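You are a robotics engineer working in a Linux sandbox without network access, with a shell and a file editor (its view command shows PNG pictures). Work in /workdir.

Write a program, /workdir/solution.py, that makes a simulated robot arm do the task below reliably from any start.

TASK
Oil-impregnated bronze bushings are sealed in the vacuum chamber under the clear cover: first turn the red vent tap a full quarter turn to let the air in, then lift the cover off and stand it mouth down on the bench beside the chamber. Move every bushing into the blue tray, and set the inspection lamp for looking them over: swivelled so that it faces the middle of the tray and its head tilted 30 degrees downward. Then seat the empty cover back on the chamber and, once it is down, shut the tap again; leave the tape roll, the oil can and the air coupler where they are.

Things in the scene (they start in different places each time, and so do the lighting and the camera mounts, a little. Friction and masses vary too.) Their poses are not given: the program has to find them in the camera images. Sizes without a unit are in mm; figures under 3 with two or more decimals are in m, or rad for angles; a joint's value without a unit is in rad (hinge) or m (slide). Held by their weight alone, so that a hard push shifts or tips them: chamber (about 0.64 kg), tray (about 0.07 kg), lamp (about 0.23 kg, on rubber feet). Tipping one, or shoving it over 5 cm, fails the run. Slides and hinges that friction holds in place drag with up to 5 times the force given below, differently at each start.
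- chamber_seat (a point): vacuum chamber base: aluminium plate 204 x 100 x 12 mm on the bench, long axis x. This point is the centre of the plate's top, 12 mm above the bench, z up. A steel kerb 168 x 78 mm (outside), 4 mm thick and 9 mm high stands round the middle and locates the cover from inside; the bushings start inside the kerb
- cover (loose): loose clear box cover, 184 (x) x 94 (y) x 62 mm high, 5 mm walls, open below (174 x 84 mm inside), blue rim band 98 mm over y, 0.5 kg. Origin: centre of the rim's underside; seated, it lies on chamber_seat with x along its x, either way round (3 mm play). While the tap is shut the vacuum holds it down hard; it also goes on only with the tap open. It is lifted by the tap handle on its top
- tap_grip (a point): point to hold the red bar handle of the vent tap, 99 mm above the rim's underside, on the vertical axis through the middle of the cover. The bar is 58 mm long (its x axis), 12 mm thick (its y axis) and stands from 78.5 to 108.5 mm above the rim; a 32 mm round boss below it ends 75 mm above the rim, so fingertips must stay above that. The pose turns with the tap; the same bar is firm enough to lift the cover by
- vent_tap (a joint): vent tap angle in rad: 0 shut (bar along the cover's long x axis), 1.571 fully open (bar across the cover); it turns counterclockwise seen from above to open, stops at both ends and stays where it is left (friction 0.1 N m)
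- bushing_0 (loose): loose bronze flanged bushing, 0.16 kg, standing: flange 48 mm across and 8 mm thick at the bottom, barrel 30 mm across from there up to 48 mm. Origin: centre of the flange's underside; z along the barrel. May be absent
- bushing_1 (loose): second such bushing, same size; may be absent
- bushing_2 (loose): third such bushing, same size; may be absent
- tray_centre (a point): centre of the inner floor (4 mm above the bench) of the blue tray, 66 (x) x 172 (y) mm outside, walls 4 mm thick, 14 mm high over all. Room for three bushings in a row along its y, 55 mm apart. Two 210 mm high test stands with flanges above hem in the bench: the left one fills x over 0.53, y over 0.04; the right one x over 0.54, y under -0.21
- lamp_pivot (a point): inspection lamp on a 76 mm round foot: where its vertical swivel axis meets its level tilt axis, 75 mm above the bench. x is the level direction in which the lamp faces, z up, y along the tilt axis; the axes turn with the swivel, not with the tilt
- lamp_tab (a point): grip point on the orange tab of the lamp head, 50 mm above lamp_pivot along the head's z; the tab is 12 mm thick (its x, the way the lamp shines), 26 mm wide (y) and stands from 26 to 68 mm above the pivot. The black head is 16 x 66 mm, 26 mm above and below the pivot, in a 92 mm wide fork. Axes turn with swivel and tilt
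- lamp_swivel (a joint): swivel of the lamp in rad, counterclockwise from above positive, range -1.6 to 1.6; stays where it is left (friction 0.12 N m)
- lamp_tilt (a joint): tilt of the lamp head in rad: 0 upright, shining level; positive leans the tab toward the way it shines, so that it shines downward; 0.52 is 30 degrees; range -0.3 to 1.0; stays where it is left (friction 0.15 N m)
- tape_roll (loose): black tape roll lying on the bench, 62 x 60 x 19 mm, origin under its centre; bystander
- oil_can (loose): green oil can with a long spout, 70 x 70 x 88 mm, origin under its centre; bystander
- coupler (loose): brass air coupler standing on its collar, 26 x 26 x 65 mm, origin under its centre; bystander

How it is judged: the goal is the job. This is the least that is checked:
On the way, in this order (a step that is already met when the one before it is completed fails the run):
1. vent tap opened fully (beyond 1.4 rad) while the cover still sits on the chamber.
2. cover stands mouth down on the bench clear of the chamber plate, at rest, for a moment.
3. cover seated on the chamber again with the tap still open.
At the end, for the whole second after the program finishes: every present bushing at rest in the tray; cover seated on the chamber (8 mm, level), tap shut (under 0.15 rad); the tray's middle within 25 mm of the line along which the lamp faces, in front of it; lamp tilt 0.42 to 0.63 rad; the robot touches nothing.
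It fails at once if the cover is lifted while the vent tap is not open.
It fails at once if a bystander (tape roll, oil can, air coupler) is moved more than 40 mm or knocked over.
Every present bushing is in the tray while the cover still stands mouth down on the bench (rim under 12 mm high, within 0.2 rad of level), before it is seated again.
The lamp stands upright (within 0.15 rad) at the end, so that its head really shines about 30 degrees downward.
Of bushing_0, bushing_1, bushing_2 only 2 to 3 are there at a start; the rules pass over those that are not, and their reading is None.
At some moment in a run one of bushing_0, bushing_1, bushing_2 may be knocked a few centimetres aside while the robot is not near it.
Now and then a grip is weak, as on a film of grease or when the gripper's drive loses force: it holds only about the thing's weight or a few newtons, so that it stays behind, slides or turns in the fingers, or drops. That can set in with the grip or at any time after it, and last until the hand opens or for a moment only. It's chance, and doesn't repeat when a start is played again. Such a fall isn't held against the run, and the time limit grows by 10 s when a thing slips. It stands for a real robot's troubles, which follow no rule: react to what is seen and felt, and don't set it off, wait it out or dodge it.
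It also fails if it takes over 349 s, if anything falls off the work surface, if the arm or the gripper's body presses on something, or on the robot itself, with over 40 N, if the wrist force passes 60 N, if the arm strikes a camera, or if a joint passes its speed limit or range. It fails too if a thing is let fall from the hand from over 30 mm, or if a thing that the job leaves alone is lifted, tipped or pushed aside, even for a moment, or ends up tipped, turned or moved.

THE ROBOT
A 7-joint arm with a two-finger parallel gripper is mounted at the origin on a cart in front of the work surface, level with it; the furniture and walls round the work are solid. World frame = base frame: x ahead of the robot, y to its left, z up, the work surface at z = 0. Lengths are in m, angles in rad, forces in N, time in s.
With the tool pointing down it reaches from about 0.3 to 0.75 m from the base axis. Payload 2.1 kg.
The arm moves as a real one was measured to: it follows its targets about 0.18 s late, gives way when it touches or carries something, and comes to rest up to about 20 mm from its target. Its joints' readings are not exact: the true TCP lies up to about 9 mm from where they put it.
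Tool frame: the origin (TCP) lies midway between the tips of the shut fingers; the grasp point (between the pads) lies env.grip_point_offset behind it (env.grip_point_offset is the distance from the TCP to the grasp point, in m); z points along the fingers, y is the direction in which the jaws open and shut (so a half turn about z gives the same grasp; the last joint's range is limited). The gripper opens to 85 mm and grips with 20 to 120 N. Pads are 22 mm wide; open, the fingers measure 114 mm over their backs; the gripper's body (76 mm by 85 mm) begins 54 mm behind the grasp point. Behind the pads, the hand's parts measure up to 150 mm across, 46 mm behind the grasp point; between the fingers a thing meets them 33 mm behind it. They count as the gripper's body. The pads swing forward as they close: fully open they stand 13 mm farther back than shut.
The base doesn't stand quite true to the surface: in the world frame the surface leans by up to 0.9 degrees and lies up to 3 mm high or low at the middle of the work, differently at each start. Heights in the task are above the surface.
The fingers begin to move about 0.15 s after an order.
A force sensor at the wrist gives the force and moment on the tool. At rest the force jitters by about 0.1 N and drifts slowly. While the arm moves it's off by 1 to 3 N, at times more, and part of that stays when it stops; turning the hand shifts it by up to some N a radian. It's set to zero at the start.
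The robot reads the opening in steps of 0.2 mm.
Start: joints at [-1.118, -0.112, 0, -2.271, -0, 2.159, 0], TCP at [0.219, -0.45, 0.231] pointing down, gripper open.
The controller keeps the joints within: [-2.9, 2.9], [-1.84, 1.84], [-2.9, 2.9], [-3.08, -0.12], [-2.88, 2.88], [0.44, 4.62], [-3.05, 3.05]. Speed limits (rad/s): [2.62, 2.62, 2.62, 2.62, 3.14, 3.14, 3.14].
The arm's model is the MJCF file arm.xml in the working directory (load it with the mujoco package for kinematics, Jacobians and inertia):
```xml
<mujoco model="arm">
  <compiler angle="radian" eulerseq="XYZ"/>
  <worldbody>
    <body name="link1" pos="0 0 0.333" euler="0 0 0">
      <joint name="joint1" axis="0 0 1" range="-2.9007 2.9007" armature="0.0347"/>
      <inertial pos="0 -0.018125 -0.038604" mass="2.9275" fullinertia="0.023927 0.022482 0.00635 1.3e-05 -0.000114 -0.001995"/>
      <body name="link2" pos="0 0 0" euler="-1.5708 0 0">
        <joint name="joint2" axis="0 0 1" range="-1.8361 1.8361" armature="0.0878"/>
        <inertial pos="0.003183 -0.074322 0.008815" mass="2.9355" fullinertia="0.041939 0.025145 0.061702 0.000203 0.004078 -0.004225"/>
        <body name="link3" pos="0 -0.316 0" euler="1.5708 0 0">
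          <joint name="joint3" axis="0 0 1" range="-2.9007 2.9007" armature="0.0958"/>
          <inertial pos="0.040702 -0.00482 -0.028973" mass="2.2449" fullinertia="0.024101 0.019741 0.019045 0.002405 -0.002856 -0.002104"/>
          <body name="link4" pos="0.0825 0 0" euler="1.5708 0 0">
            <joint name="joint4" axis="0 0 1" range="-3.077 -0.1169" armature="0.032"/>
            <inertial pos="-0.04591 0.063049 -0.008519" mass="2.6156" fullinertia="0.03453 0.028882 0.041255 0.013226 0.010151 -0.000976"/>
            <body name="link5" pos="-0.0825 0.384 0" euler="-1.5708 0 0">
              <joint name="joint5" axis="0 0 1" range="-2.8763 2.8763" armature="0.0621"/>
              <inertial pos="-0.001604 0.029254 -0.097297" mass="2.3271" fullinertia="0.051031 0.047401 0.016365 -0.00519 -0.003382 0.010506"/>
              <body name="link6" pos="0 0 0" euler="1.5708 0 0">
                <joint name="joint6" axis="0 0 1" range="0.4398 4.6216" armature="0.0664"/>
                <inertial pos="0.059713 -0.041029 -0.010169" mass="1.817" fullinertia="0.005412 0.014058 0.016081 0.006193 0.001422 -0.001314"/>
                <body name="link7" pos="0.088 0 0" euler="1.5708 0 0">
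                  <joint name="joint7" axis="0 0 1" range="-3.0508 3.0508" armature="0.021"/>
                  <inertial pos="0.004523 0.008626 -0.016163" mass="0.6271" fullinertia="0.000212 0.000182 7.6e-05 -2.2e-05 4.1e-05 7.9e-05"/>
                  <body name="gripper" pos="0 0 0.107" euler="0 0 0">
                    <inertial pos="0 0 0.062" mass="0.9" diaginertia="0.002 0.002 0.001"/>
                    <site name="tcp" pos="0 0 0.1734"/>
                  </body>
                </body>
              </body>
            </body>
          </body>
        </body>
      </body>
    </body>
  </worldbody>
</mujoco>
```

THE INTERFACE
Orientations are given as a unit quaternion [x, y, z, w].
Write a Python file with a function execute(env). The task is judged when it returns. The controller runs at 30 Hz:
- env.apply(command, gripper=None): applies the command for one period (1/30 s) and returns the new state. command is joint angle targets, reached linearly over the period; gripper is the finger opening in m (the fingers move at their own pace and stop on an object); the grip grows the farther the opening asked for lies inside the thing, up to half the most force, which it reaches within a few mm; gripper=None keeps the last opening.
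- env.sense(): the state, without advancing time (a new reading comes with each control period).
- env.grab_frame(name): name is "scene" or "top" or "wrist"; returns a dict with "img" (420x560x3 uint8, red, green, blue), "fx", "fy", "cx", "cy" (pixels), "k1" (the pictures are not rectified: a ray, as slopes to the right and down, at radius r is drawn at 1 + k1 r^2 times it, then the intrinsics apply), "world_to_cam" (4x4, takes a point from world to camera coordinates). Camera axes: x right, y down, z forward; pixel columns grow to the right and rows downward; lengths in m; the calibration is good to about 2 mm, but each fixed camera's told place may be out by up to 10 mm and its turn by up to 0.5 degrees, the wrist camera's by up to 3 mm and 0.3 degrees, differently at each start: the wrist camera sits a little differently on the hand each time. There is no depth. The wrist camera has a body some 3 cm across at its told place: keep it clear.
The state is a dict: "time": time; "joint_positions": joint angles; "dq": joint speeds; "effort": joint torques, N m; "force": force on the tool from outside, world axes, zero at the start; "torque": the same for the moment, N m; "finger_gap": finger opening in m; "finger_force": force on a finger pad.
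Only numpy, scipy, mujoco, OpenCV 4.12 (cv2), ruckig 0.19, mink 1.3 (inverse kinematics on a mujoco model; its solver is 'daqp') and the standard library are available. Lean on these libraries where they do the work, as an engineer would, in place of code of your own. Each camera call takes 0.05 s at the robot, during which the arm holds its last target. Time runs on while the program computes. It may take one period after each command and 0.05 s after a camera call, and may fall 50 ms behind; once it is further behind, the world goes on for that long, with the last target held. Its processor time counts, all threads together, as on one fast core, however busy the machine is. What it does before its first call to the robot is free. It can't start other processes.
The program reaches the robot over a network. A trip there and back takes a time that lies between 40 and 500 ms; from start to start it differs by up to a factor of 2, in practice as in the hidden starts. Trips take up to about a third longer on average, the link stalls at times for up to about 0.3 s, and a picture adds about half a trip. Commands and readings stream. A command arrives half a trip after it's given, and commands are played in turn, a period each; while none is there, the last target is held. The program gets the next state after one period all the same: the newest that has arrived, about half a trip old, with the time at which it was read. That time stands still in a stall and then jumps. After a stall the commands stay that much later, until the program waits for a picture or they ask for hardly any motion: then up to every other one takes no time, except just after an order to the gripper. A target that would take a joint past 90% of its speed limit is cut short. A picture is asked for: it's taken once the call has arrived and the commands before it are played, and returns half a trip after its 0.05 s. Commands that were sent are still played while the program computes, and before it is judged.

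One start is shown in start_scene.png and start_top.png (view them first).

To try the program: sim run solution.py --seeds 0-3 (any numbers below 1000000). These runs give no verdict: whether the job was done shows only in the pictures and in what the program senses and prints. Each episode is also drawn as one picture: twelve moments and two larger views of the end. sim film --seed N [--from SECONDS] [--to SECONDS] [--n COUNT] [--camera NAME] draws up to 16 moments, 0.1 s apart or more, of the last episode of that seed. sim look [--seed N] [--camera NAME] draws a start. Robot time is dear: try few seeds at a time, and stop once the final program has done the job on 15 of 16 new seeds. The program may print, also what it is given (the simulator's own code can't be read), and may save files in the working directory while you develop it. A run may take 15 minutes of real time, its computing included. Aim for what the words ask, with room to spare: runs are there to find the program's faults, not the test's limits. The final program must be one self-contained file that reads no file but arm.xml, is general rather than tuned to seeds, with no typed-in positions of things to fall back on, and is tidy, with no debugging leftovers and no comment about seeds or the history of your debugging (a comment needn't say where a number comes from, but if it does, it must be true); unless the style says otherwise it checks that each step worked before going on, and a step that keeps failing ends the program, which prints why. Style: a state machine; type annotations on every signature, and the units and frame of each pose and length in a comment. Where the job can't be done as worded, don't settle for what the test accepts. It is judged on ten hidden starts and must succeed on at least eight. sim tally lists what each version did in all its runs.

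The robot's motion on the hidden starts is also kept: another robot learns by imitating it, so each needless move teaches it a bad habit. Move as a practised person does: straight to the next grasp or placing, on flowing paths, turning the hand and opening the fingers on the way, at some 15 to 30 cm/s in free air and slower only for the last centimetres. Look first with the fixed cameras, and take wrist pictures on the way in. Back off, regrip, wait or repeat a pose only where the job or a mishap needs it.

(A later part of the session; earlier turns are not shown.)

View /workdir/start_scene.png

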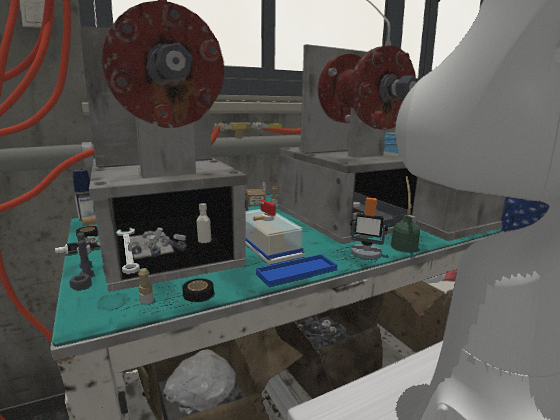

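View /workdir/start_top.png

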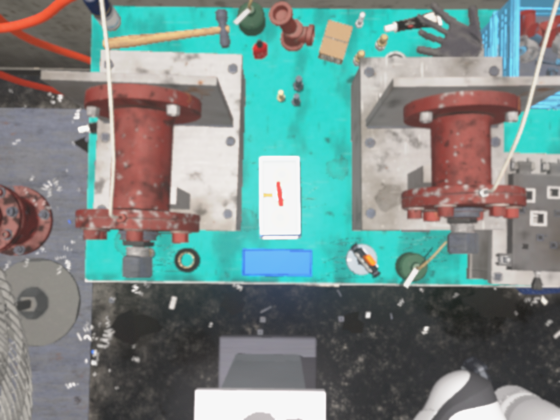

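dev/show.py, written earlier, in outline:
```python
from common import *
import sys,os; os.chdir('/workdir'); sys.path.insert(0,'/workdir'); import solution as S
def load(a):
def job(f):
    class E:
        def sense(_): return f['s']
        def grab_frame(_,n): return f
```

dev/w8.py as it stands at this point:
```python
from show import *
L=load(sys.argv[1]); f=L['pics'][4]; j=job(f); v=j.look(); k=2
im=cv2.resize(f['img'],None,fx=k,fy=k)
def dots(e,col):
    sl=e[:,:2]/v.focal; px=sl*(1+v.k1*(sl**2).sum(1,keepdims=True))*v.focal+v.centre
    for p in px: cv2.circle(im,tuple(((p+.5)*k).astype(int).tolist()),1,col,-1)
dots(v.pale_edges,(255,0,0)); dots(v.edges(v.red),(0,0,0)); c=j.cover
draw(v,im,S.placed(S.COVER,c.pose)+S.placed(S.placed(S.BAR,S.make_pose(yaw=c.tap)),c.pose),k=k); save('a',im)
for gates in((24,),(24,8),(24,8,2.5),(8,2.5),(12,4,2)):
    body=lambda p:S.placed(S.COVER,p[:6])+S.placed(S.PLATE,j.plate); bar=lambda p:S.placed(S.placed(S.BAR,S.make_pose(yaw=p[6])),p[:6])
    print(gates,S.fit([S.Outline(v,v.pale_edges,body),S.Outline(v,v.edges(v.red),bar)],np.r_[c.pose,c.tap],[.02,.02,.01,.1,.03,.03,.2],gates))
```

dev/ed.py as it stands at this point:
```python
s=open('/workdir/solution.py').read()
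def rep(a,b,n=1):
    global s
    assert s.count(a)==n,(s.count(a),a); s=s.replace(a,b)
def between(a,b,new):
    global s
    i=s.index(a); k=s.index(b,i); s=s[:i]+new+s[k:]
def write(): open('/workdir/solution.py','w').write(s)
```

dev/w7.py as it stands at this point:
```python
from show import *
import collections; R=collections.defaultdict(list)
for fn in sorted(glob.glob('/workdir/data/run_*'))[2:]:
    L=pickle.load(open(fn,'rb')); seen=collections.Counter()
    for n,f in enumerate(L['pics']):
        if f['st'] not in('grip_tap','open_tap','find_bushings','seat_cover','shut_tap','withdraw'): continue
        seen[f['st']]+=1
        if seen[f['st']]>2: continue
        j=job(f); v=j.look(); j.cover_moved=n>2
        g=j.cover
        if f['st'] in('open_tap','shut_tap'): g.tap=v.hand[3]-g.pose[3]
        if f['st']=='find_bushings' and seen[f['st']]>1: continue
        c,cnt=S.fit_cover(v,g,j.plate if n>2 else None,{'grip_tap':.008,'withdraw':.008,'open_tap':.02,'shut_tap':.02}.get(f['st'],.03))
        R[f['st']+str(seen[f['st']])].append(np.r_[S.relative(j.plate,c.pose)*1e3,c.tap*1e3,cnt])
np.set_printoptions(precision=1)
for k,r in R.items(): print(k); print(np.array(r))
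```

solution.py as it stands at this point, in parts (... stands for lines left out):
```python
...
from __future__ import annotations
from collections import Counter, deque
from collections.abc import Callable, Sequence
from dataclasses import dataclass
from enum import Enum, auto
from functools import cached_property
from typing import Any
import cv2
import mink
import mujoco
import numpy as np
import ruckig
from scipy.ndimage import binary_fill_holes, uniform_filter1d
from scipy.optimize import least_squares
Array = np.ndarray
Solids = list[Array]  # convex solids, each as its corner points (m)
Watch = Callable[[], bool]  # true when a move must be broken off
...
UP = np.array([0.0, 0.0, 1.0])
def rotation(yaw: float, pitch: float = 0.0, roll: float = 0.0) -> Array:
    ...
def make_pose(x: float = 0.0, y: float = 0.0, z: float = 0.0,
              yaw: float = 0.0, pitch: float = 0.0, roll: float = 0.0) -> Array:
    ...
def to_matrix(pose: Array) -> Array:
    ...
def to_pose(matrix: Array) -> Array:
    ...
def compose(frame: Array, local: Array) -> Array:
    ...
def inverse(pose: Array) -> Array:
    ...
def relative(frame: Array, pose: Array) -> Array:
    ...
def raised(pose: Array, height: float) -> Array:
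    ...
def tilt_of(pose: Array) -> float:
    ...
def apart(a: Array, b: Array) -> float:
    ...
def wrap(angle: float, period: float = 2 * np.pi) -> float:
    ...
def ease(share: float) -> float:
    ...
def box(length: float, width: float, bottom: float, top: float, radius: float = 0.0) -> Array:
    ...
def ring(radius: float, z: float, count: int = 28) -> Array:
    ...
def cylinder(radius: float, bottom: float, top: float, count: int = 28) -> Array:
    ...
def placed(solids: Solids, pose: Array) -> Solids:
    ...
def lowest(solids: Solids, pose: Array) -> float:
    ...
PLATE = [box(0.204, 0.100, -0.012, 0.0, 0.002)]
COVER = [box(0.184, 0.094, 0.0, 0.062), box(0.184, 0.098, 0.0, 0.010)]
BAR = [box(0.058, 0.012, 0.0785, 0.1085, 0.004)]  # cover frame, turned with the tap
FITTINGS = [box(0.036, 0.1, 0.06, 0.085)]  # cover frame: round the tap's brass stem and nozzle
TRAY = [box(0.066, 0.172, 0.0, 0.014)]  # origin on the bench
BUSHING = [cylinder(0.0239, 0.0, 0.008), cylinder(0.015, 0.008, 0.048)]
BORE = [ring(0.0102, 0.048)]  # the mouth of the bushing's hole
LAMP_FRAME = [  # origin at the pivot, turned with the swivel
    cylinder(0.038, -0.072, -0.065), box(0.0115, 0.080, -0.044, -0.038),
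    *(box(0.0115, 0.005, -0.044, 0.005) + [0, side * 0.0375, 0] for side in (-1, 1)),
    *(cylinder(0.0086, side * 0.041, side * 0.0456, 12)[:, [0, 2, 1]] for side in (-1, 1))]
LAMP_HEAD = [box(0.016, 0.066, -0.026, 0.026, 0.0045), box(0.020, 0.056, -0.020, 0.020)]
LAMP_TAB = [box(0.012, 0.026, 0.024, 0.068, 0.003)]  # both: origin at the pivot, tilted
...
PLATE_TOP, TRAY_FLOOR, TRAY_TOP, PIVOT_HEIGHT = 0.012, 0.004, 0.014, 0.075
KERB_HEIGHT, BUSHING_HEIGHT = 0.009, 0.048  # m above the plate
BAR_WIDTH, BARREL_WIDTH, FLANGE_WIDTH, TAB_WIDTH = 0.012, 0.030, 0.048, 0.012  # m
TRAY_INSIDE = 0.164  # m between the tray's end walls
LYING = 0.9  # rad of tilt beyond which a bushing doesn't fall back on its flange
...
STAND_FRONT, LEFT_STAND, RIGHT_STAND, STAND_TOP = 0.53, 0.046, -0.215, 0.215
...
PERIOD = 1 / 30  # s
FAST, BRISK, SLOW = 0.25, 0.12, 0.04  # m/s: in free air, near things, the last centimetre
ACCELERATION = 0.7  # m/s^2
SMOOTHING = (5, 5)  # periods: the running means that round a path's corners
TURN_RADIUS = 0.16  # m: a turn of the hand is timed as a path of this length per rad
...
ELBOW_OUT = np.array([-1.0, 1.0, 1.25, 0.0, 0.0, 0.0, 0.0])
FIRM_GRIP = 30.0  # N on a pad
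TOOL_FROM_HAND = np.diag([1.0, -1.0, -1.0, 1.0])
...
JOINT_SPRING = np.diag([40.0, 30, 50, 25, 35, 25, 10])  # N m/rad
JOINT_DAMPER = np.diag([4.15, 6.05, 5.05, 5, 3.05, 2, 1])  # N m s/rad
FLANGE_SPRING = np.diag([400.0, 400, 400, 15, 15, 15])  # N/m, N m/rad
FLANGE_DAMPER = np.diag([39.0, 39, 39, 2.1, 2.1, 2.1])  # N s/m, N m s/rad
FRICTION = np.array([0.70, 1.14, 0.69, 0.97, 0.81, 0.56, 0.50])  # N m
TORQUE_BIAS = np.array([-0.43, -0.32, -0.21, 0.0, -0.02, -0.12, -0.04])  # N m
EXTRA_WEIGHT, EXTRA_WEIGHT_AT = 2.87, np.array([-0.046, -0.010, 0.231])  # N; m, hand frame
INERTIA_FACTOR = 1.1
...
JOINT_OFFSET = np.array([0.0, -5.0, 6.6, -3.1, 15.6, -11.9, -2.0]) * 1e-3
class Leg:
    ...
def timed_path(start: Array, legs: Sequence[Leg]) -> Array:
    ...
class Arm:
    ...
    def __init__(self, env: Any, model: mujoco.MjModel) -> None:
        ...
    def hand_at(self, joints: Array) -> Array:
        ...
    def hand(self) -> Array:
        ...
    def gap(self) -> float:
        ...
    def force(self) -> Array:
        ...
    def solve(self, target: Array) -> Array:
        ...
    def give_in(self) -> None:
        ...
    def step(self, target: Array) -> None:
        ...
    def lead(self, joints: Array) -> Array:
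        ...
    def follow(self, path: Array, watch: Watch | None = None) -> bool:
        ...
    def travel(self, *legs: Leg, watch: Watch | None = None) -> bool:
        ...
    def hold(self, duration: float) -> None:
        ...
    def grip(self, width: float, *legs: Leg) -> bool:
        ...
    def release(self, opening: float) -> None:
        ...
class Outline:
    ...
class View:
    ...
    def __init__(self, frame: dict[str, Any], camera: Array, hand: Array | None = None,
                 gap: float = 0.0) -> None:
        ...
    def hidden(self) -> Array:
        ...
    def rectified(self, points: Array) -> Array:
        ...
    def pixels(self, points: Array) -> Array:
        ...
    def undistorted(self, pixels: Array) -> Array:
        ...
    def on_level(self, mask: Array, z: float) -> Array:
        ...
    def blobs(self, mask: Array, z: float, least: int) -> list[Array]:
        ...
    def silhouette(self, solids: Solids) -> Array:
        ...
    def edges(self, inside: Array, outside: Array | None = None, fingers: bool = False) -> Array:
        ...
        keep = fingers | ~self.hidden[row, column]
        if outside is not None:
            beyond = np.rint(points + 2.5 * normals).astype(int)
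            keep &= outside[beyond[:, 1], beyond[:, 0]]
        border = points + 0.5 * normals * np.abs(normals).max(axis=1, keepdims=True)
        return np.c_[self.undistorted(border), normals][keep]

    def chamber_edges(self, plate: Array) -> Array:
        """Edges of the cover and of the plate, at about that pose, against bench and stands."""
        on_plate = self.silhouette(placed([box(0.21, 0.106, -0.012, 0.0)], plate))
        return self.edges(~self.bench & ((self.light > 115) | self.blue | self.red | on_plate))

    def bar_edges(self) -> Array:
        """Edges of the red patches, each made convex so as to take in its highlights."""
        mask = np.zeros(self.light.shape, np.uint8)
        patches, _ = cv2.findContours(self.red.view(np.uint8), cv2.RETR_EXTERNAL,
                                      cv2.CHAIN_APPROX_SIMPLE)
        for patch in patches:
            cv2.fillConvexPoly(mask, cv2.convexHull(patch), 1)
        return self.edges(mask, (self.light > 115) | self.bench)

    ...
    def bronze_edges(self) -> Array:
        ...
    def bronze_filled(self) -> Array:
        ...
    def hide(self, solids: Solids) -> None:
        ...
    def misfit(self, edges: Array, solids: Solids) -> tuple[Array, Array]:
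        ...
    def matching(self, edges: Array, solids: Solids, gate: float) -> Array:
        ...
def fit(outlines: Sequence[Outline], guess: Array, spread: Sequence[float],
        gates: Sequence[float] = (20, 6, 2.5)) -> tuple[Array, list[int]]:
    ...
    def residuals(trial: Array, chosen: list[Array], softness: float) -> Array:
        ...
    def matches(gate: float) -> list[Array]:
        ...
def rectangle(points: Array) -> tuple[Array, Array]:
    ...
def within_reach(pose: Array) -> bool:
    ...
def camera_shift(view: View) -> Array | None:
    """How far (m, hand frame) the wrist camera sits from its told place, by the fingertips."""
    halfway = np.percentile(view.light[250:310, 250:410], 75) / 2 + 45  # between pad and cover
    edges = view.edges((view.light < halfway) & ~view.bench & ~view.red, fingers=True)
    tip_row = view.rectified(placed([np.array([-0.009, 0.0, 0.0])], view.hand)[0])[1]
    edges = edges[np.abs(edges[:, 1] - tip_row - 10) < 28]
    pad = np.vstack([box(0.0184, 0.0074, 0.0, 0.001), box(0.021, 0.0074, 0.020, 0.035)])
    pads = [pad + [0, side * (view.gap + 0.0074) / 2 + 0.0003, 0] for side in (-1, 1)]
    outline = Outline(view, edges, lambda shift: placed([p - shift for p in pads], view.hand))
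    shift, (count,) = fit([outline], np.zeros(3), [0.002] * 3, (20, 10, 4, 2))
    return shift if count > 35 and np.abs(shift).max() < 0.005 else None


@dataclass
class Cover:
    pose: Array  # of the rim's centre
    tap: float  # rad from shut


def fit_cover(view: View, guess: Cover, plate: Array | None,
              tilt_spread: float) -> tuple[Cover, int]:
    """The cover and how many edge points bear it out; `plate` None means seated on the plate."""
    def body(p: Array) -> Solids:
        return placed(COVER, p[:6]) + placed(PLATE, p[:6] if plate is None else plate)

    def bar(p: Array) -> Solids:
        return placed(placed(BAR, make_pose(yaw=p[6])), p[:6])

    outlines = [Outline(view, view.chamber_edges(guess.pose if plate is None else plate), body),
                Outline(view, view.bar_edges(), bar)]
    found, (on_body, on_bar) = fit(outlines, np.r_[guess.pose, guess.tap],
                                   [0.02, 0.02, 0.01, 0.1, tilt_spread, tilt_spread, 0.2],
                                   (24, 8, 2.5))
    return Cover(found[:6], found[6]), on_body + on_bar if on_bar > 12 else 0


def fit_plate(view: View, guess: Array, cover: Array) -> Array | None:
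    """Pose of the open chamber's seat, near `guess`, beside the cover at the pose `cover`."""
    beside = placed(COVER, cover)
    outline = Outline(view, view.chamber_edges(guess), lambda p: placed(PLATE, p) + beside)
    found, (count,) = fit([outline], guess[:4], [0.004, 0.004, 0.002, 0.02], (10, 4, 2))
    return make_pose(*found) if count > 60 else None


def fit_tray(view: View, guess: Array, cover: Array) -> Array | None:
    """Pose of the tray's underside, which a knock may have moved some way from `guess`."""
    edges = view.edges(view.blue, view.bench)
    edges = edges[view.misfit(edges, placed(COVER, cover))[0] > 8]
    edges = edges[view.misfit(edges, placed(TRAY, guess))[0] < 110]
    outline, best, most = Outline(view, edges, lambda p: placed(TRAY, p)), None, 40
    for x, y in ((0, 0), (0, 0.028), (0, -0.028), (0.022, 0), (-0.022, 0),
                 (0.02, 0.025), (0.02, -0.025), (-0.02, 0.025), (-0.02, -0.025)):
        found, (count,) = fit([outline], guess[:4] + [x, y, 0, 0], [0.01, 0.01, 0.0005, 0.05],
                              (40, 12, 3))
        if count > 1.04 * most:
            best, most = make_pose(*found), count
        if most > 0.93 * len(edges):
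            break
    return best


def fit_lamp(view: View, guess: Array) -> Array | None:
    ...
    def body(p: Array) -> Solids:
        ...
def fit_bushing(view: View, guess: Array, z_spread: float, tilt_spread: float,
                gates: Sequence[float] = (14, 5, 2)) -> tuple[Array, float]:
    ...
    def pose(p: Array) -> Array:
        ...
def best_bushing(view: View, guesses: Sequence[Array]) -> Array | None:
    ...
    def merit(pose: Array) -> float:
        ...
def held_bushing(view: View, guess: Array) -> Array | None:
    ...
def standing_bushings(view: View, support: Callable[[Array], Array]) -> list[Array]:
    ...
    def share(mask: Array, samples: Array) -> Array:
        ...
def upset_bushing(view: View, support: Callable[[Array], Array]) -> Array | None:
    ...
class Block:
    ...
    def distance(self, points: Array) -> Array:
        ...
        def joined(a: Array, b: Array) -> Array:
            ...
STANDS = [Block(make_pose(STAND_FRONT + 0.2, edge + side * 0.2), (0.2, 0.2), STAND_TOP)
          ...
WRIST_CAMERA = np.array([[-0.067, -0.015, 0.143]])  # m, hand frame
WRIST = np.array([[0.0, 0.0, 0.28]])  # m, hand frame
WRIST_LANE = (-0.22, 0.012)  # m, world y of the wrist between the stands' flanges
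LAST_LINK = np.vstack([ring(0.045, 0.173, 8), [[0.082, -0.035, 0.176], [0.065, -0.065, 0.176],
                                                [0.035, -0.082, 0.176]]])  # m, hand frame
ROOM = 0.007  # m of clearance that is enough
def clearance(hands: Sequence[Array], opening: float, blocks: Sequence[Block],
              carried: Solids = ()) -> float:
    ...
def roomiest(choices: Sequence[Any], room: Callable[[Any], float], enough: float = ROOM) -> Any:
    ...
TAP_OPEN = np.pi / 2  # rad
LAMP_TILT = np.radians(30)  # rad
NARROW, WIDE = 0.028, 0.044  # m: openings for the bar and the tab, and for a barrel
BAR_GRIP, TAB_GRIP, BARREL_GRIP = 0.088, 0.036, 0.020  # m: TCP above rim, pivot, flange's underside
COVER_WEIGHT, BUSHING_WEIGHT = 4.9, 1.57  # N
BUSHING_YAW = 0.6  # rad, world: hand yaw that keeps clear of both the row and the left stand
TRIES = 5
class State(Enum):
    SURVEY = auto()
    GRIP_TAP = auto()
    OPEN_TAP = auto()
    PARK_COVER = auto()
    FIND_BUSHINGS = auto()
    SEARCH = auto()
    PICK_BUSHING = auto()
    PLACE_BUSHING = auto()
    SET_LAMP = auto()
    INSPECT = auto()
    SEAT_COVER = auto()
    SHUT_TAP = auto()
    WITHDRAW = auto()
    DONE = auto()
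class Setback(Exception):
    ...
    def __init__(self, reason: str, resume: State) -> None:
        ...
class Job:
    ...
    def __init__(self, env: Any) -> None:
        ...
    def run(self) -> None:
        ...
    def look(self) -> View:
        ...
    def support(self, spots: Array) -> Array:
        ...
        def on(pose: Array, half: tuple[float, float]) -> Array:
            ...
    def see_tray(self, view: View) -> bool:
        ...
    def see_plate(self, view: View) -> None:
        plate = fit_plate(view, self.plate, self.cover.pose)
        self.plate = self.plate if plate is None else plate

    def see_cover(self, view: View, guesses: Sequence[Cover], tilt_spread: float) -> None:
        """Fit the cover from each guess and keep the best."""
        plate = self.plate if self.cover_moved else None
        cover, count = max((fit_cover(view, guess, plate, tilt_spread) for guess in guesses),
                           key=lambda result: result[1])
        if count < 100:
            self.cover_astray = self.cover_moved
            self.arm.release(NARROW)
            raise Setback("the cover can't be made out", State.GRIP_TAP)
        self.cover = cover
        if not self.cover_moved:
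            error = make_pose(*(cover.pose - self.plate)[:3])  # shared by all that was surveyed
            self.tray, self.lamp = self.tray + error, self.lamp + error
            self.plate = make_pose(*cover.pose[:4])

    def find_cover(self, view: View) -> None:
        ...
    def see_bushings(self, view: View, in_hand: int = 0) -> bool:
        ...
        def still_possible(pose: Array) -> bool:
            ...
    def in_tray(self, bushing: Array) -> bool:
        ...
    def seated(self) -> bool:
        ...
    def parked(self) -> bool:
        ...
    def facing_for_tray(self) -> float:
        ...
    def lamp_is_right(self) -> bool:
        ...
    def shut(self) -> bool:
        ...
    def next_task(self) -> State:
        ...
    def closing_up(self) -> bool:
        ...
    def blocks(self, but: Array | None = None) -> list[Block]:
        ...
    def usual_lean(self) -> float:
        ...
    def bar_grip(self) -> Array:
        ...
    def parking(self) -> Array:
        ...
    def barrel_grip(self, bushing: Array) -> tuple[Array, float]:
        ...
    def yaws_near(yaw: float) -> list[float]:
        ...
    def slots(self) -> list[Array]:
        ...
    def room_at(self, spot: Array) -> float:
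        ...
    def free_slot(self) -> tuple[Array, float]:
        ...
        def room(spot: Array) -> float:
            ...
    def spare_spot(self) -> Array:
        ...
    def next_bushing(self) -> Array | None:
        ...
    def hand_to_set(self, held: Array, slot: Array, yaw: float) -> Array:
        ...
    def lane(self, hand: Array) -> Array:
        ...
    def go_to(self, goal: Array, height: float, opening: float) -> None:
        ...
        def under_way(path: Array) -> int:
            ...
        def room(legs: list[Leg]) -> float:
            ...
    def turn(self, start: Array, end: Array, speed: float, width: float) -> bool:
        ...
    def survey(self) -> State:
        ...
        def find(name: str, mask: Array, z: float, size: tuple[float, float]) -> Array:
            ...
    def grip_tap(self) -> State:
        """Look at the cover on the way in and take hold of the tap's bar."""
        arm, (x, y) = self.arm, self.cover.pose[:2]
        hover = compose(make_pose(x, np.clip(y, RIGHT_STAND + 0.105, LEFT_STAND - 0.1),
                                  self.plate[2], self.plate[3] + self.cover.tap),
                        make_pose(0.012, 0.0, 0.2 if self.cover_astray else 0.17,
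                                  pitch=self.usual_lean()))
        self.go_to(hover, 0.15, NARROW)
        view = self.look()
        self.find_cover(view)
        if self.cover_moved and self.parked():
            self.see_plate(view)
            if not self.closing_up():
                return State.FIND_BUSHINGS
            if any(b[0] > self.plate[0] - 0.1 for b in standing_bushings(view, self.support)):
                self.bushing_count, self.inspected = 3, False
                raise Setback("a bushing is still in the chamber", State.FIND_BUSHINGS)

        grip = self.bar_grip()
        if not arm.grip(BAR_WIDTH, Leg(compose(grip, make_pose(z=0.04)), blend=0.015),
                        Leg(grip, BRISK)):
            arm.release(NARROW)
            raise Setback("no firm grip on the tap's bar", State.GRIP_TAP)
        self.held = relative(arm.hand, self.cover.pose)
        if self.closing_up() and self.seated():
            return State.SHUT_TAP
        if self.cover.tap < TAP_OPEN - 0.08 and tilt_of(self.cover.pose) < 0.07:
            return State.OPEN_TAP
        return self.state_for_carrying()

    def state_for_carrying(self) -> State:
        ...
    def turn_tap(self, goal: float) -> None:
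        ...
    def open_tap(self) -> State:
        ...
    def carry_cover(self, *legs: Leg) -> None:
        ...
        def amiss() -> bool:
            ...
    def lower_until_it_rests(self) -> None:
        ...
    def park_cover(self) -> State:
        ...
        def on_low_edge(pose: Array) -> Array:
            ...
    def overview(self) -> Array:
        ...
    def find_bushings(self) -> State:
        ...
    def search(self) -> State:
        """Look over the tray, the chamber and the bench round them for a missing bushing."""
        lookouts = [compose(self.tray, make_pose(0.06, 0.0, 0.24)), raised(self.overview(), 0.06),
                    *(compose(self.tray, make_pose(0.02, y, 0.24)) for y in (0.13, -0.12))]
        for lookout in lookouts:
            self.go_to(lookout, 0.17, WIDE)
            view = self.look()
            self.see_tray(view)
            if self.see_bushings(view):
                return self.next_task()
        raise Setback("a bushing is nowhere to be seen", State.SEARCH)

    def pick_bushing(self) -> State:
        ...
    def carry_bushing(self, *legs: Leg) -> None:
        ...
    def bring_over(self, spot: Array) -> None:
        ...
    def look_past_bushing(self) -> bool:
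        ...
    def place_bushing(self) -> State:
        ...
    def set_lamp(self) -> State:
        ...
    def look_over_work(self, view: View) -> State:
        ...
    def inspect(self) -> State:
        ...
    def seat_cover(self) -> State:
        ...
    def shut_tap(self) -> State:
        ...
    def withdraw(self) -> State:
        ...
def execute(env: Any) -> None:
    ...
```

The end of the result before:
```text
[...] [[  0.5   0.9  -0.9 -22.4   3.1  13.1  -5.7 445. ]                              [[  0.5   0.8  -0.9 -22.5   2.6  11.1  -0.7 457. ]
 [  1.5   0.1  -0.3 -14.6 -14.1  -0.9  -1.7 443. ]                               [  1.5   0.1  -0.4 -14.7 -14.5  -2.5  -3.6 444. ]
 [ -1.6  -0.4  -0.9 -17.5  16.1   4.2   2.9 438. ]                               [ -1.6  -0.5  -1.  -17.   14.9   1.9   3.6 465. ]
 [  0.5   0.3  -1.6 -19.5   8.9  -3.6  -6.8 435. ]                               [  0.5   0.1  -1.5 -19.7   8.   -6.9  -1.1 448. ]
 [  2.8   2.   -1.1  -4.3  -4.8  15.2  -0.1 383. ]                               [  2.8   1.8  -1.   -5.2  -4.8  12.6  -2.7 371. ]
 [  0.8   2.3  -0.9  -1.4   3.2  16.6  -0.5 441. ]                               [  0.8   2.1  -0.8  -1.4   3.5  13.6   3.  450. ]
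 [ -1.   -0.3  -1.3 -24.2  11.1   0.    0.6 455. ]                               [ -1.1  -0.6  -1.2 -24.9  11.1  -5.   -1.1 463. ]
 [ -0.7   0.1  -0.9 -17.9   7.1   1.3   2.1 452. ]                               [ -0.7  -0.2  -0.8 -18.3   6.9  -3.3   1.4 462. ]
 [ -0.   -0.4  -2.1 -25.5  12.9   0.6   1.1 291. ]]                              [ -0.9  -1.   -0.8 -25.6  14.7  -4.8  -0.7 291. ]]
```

```bash
cd /workdir/dev; cat > w8.py <<'E'
from show import *
ims=[]
for ts,n in (('0999062',-3),('1011711',-3),('1307957',-3),('1011711',2)):
    L=load(ts); f=L['pics'][n]; j=job(f); v=j.look(); k=1.6
    im=cv2.resize(f['img'],None,fx=k,fy=k)
    def dots(e,col):
        sl=e[:,:2]/v.focal; px=sl*(1+v.k1*(sl**2).sum(1,keepdims=True))*v.focal+v.centre
        for p in px: cv2.circle(im,tuple(((p+.5)*k).astype(int).tolist()),1,col,-1)
    if n==2: j.cover.tap=v.hand[3]-j.cover.pose[3]
    c,cnt=S.fit_cover(v,j.cover,j.plate if n!=2 else None,.03); print(S.relative(j.plate,c.pose),cnt)
    draw(v,im,S.placed(S.COVER,c.pose)+S.placed(S.placed(S.BAR,S.make_pose(yaw=c.tap)),c.pose),k=k); draw(v,im,S.placed(S.PLATE,j.plate),(255,255,0),k)
    dots(v.chamber_edges(j.plate),(255,0,0)); dots(v.bar_edges(),(0,0,0)); ims.append(im)
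save('a',tile(ims,2))
E
python w8.py -1
```

View /workdir/pics/a.png

```text
[-0.0018  0.0001  0.0036  0.0016  0.0297  0.015 ] 352
[-0.0003 -0.0016  0.0041 -0.0023  0.0174 -0.0119] 329
[-0.0033  0.      0.0042  0.0001  0.0413  0.013 ] 364
[ 0.002  -0.0001 -0.0009  0.0091 -0.0286  0.0002] 308
```

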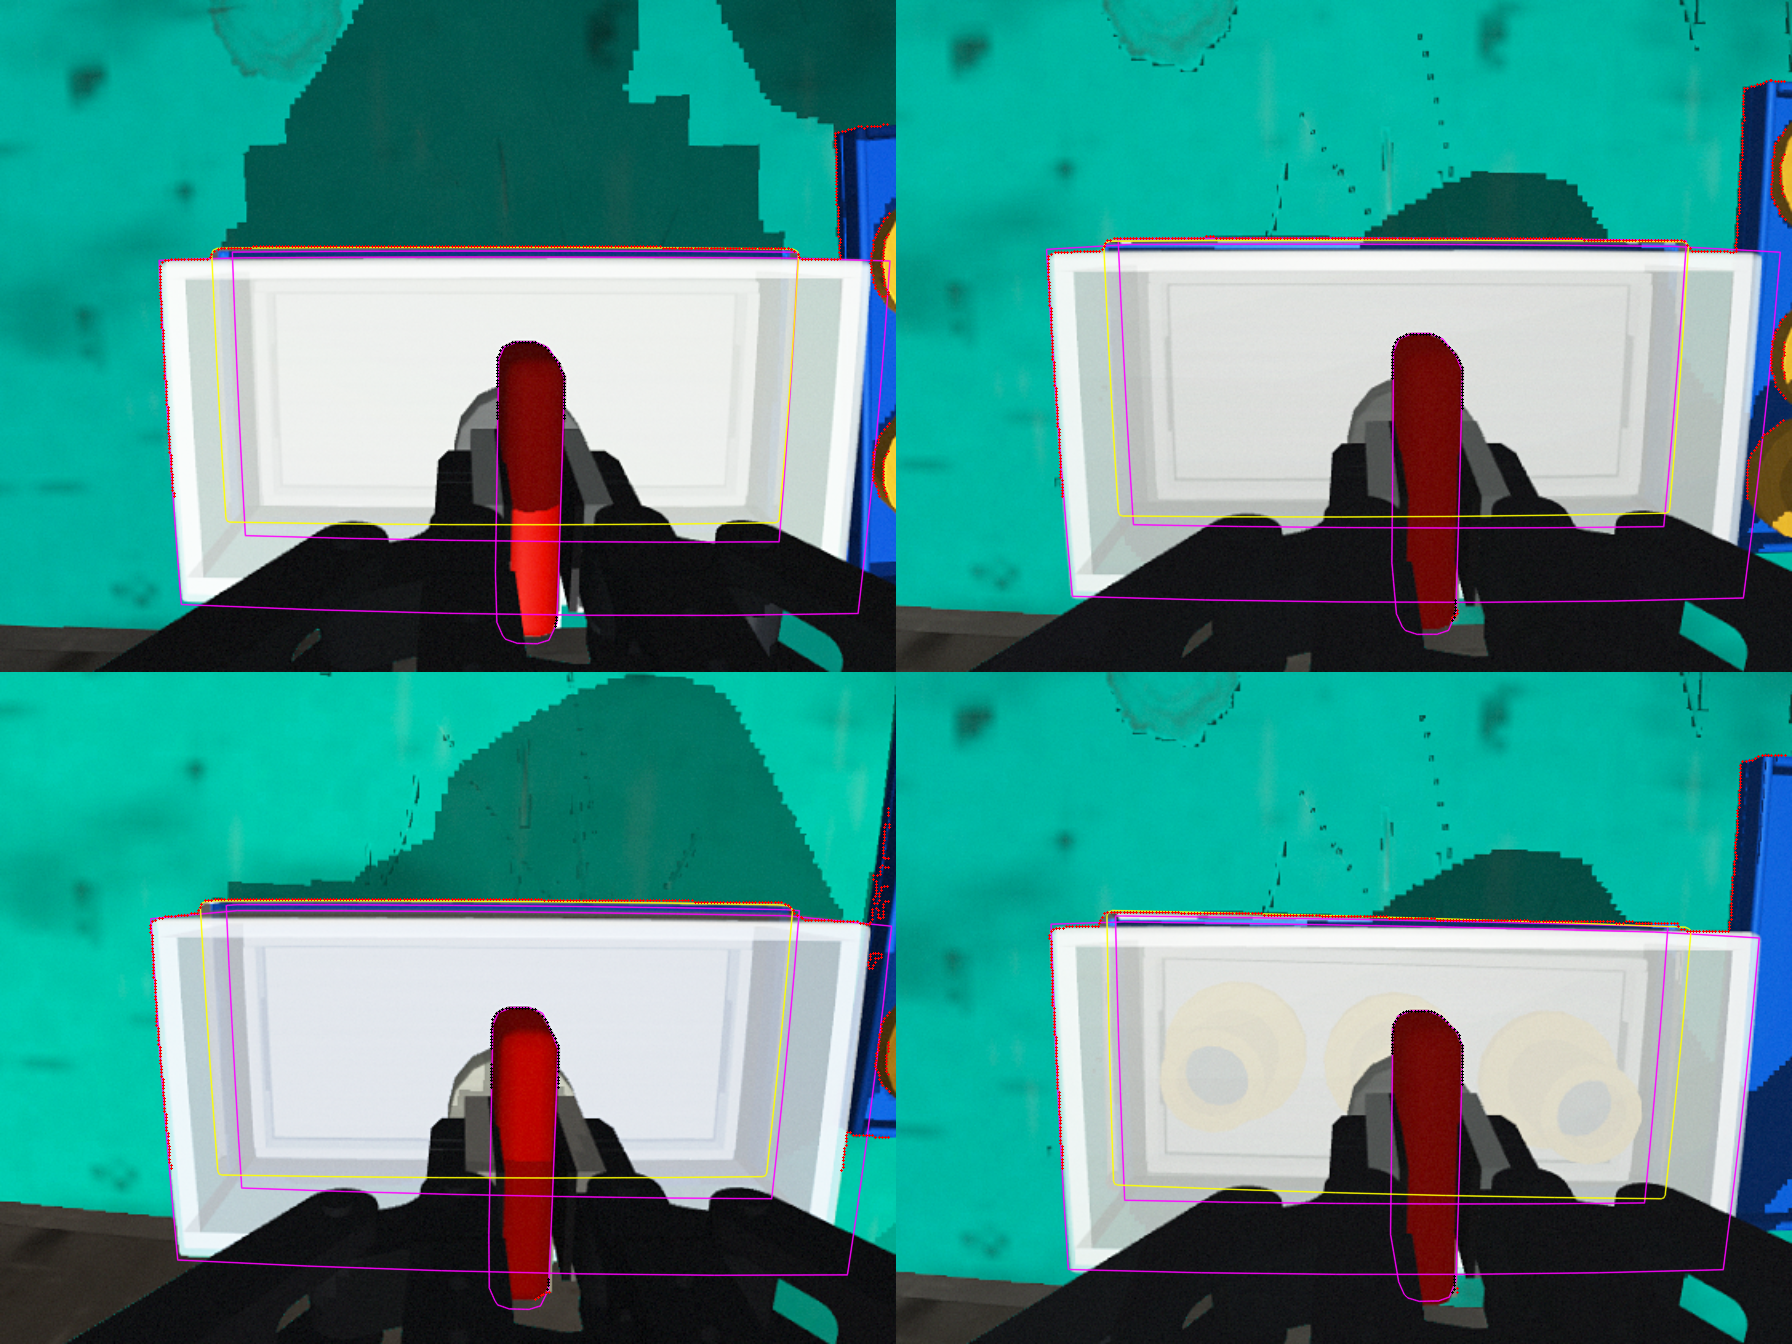

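```bash
cd /workdir/dev; cat > edit9.py <<'E'
from ed import *
between('''    def chamber_edges(''','''    def bar_edges(''','''    def chamber_edges(self, plate: Array, tray: Array) -> Array:
        """Edges of the cover and the plate, given about where the plate and the tray are (poses)."""
        on_plate = self.silhouette(placed([box(0.21, 0.106, -0.012, 0.0)], plate))
        on_tray = self.silhouette(placed([box(0.085, 0.2, 0.0, 0.014)], tray))
        pale = (self.light > 115) & ~self.blue & ~self.bronze
        return self.edges(~self.bench & (pale | self.red | on_plate | self.blue & ~on_tray))

    @cached_property
''')
rep("def fit_cover(view: View, guess: Cover, plate: Array | None,","def fit_cover(view: View, edges: Array, guess: Cover, plate: Array | None,")
rep('''    outlines = [Outline(view, view.chamber_edges(guess.pose if plate is None else plate), body),
                Outline(view, view.bar_edges(), bar)]
''','''    outlines = [Outline(view, edges, body), Outline(view, view.bar_edges, bar)]
''')
rep("def fit_plate(view: View, guess: Array, cover: Array)","def fit_plate(view: View, edges: Array, guess: Array, cover: Array)")
rep("Outline(view, view.chamber_edges(guess), lambda","Outline(view, edges, lambda")
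rep("plate = fit_plate(view, self.plate, self.cover.pose)","edges = view.chamber_edges(self.plate, self.tray)\n        plate = fit_plate(view, edges, self.plate, self.cover.pose)")
rep('''        cover, count = max((fit_cover(view, guess, plate, tilt_spread) for guess in guesses),
''','''        edges = view.chamber_edges(self.plate, self.tray)
        cover, count = max((fit_cover(view, edges, g, plate, tilt_spread) for g in guesses),
''')
rep('''        hover = compose(make_pose(x, np.clip(y, RIGHT_STAND + 0.105, LEFT_STAND - 0.1),
''','''        y = LEFT_STAND if self.cover_astray else y  # from the left the whole gap is in sight
        hover = compose(make_pose(x, np.clip(y, RIGHT_STAND + 0.105, LEFT_STAND - 0.1),
''')
rep('''            if not self.closing_up():
                return State.FIND_BUSHINGS
''','''            if not self.closing_up():
                return State.SEARCH
''')
rep('''        for lookout in lookouts:
''','''        for lookout in sorted(lookouts, key=lambda pose: apart(pose, self.arm.target)):
''')
write()
E
python edit9.py; sed -i 's/S.fit_cover(v,g,/S.fit_cover(v,v.chamber_edges(j.plate,j.tray),g,/' w7.py; python w7.py >/tmp/o2; cat /tmp/o2
```

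```text
grip_tap1
[[ -6.3  -0.7  -1.4   0.1   1.2   5.6  77.8 460. ]
 [  2.3   7.6  -1.2   0.6 -12.6  -3.6 151.1 428. ]
 [  6.2 -13.4  -0.9   3.1  14.8  -3.6  41.2 436. ]
 [  8.8  -1.    2.   12.5   8.3  -5.4 141.3 435. ]
 [ -0.3   2.8   1.4   2.   -7.9   8.1  26.6 429. ]
 [  3.8   3.   -1.   -0.7   2.3  11.7  41.1 427. ]
 [ -0.8   5.2   3.    0.2   9.7  -5.1  17.5 455. ]
 [  0.9   5.5  -0.8   6.4   3.8  -1.1  59.  433. ]
 [ -0.7   4.    3.3  -0.9  10.6  -5.6  17.2 457. ]
 [-10.1  -3.5  -0.5  -0.   14.8  -4.8 119.4 408. ]]
open_tap1
[[   0.6   -0.3   -0.3    3.    -6.4   -2.6 1594.4  370. ]
 [   1.6   -0.    -0.2   10.5  -22.7    2.  1585.9  382. ]
 [   0.4   -0.1    0.1    0.3    5.5  -11.  1601.1  376. ]
 [  -0.6   -1.5    0.4    2.1    3.1  -24.5 1589.7  364. ]
 [  -0.8   -1.3   -0.1    2.9   -9.9   -5.4 1589.1  375. ]
 [  -0.5   -1.9    0.3    3.    -4.3  -16.2 1589.6  394. ]
 [  -1.7    1.     0.2    2.6    3.    -8.3 1600.8  367. ]
 [   0.3   -1.     0.4   -0.9    1.9  -18.2 1595.   378. ]
 [  -0.1   -0.1   -0.1    4.     3.    -6.1 1598.8  376. ]
 [   0.1   -0.9   -0.4    4.5    5.9  -19.9 1595.9  354. ]]
find_bushings1
[[   0.  -110.7  -13.8   32.6    0.7   18.1 1576.5  636. ]
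 [   0.3 -112.   -12.9   10.9  -14.3    8.1 1575.2  641. ]
 [  -0.9 -112.1  -11.3   13.4   13.6    5.8 1574.1  705. ]
 [  -0.2 -110.2  -11.4   34.3    9.4    4.5 1574.9  538. ]
 [   2.1 -109.5  -13.1   27.7   -6.9   21.2 1576.9  469. ]
 [  -0.2 -109.4  -13.1   21.7    1.5   20.2 1575.3  465. ]
 [   0.4 -112.1  -11.6   26.8   10.9    8.1 1575.6  671. ]
 [  -1.4 -110.6  -12.6   16.1    6.8    7.3 1574.2  673. ]
 [  -1.  -112.1  -11.8   24.8   12.5    7.6 1574.7  700. ]
 [  -1.3 -112.   -11.8  -13.4   11.9    5.9 1574.1  643. ]]
grip_tap2
[[   0.4 -112.   -14.5   32.1   -0.3   13.5 1568.9  780. ]
 [   1.5 -111.5  -13.8   15.7  -18.9   10.1 1575.3  782. ]
 [   0.  -112.3  -13.2   15.7    9.8   -0.5 1575.1  790. ]
 [  -0.9 -112.   -13.1   34.8    7.7    4.5 1576.4  779. ]
 [   0.3 -112.2  -15.    27.1   -9.7   19.4 1578.5  594. ]
 [  -1.  -112.5  -14.8   21.2    0.3   15.9 1575.2  685. ]
 [   0.1 -111.9  -13.8   32.2    5.1    8.7 1576.7  795. ]
 [  -1.2 -112.1  -13.    16.7    6.3    1.4 1576.2  724. ]
 [   0.2 -112.1  -13.5   29.9    7.7    8.1 1569.8  783. ]
 [   3.6  -52.3   72.    -3.7    3.1  -12.8 1597.8   18. ]]
seat_cover1
[[   0.1    1.8   26.8   -4.    -4.    -0.1 1575.5  414. ]
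 [  -0.     0.3   26.7   -2.    -3.    -3.5 1575.9  411. ]
 [   0.1    1.6   26.9    2.8   -1.6   -1.6 1576.7  430. ]
 [  -0.8    1.2   26.9   -0.7   -4.1   -7.5 1575.2  417. ]
 [  -1.2    2.3   26.7    2.3   -9.5    7.8 1599.9  416. ]
 [  -1.2    2.    26.6   -2.    -6.3   -1.6 1582.5  427. ]
 [  -0.1    1.4   27.    -0.4   -3.8   -5.  1576.7  428. ]
 [   0.3    1.6   26.9   -1.    -3.2    0.5 1584.4  423. ]
 [  -0.     1.3   26.8    1.6   -3.6   -6.8 1580.8  422. ]]
seat_cover2
[[   0.8   -0.1   -0.9    1.7   -4.4    6.2 1573.4  423. ]
 [   1.9   -0.     0.6    1.   -11.1    1.3 1577.4  406. ]
 [  -0.1   -0.8   -0.6    1.9    0.7   -0.3 1577.2  434. ]
 [  -0.4   -0.7   -1.1    0.9    4.4   -3.7 1575.9  422. ]
 [   1.1    0.2   -0.5    0.5  -12.3   10.6 1589.5  410. ]
 [   0.     0.1   -0.7    1.4   -7.5    8.8 1588.2  434. ]
 [  -0.6   -0.5   -1.     1.2    4.9    0.5 1577.3  435. ]
 [  -0.5   -0.5   -1.    -0.1    3.8   -2.5 1579.2  427. ]
 [  -0.2   -0.6   -0.7    1.9    3.3   -2.1 1578.4  432. ]]
shut_tap1
[[  0.2   0.2  -1.7 -19.5   6.8   6.9   1.3 437. ]
 [  1.    0.   -0.8 -13.4 -10.4  -5.9   4.6 435. ]
 [ -1.6  -1.3  -1.6 -12.9  16.3  -8.7   4.  449. ]
 [ -0.1   0.1  -2.  -14.5  14.   -9.6  -2.4 435. ]
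 [  2.4   0.8  -1.1  -1.   -2.9  -0.3  19.  443. ]
 [  0.7   1.3  -1.1   1.3   5.4   3.   13.8 447. ]
 [ -1.6  -0.8  -1.7 -21.9  16.6  -8.7   6.1 447. ]
 [ -1.   -0.8  -1.4 -13.5  10.4  -8.8   6.9 453. ]
 [ -1.2  -1.   -1.4 -20.7  14.7 -10.9   8.  439. ]]
withdraw1
[[  0.5   0.8  -0.9 -22.5   2.6  11.1  -0.7 457. ]
 [  1.5   0.1  -0.4 -14.7 -14.5  -2.5  -3.6 444. ]
 [ -1.6  -0.5  -1.  -17.   14.9   1.9   3.6 465. ]
 [  0.5   0.1  -1.5 -19.7   8.   -6.9  -0.8 448. ]
 [  2.8   1.8  -1.   -5.2  -4.8  12.6  -2.7 371. ]
 [  0.8   2.1  -0.8  -1.4   3.5  13.6   3.  450. ]
 [ -1.1  -0.6  -1.2 -24.9  11.1  -5.   -1.1 463. ]
 [ -0.7  -0.2  -0.8 -18.3   6.9  -3.3   1.4 462. ]
 [ -0.9  -1.   -0.8 -25.6  14.7  -4.8  -0.7 291. ]]
```

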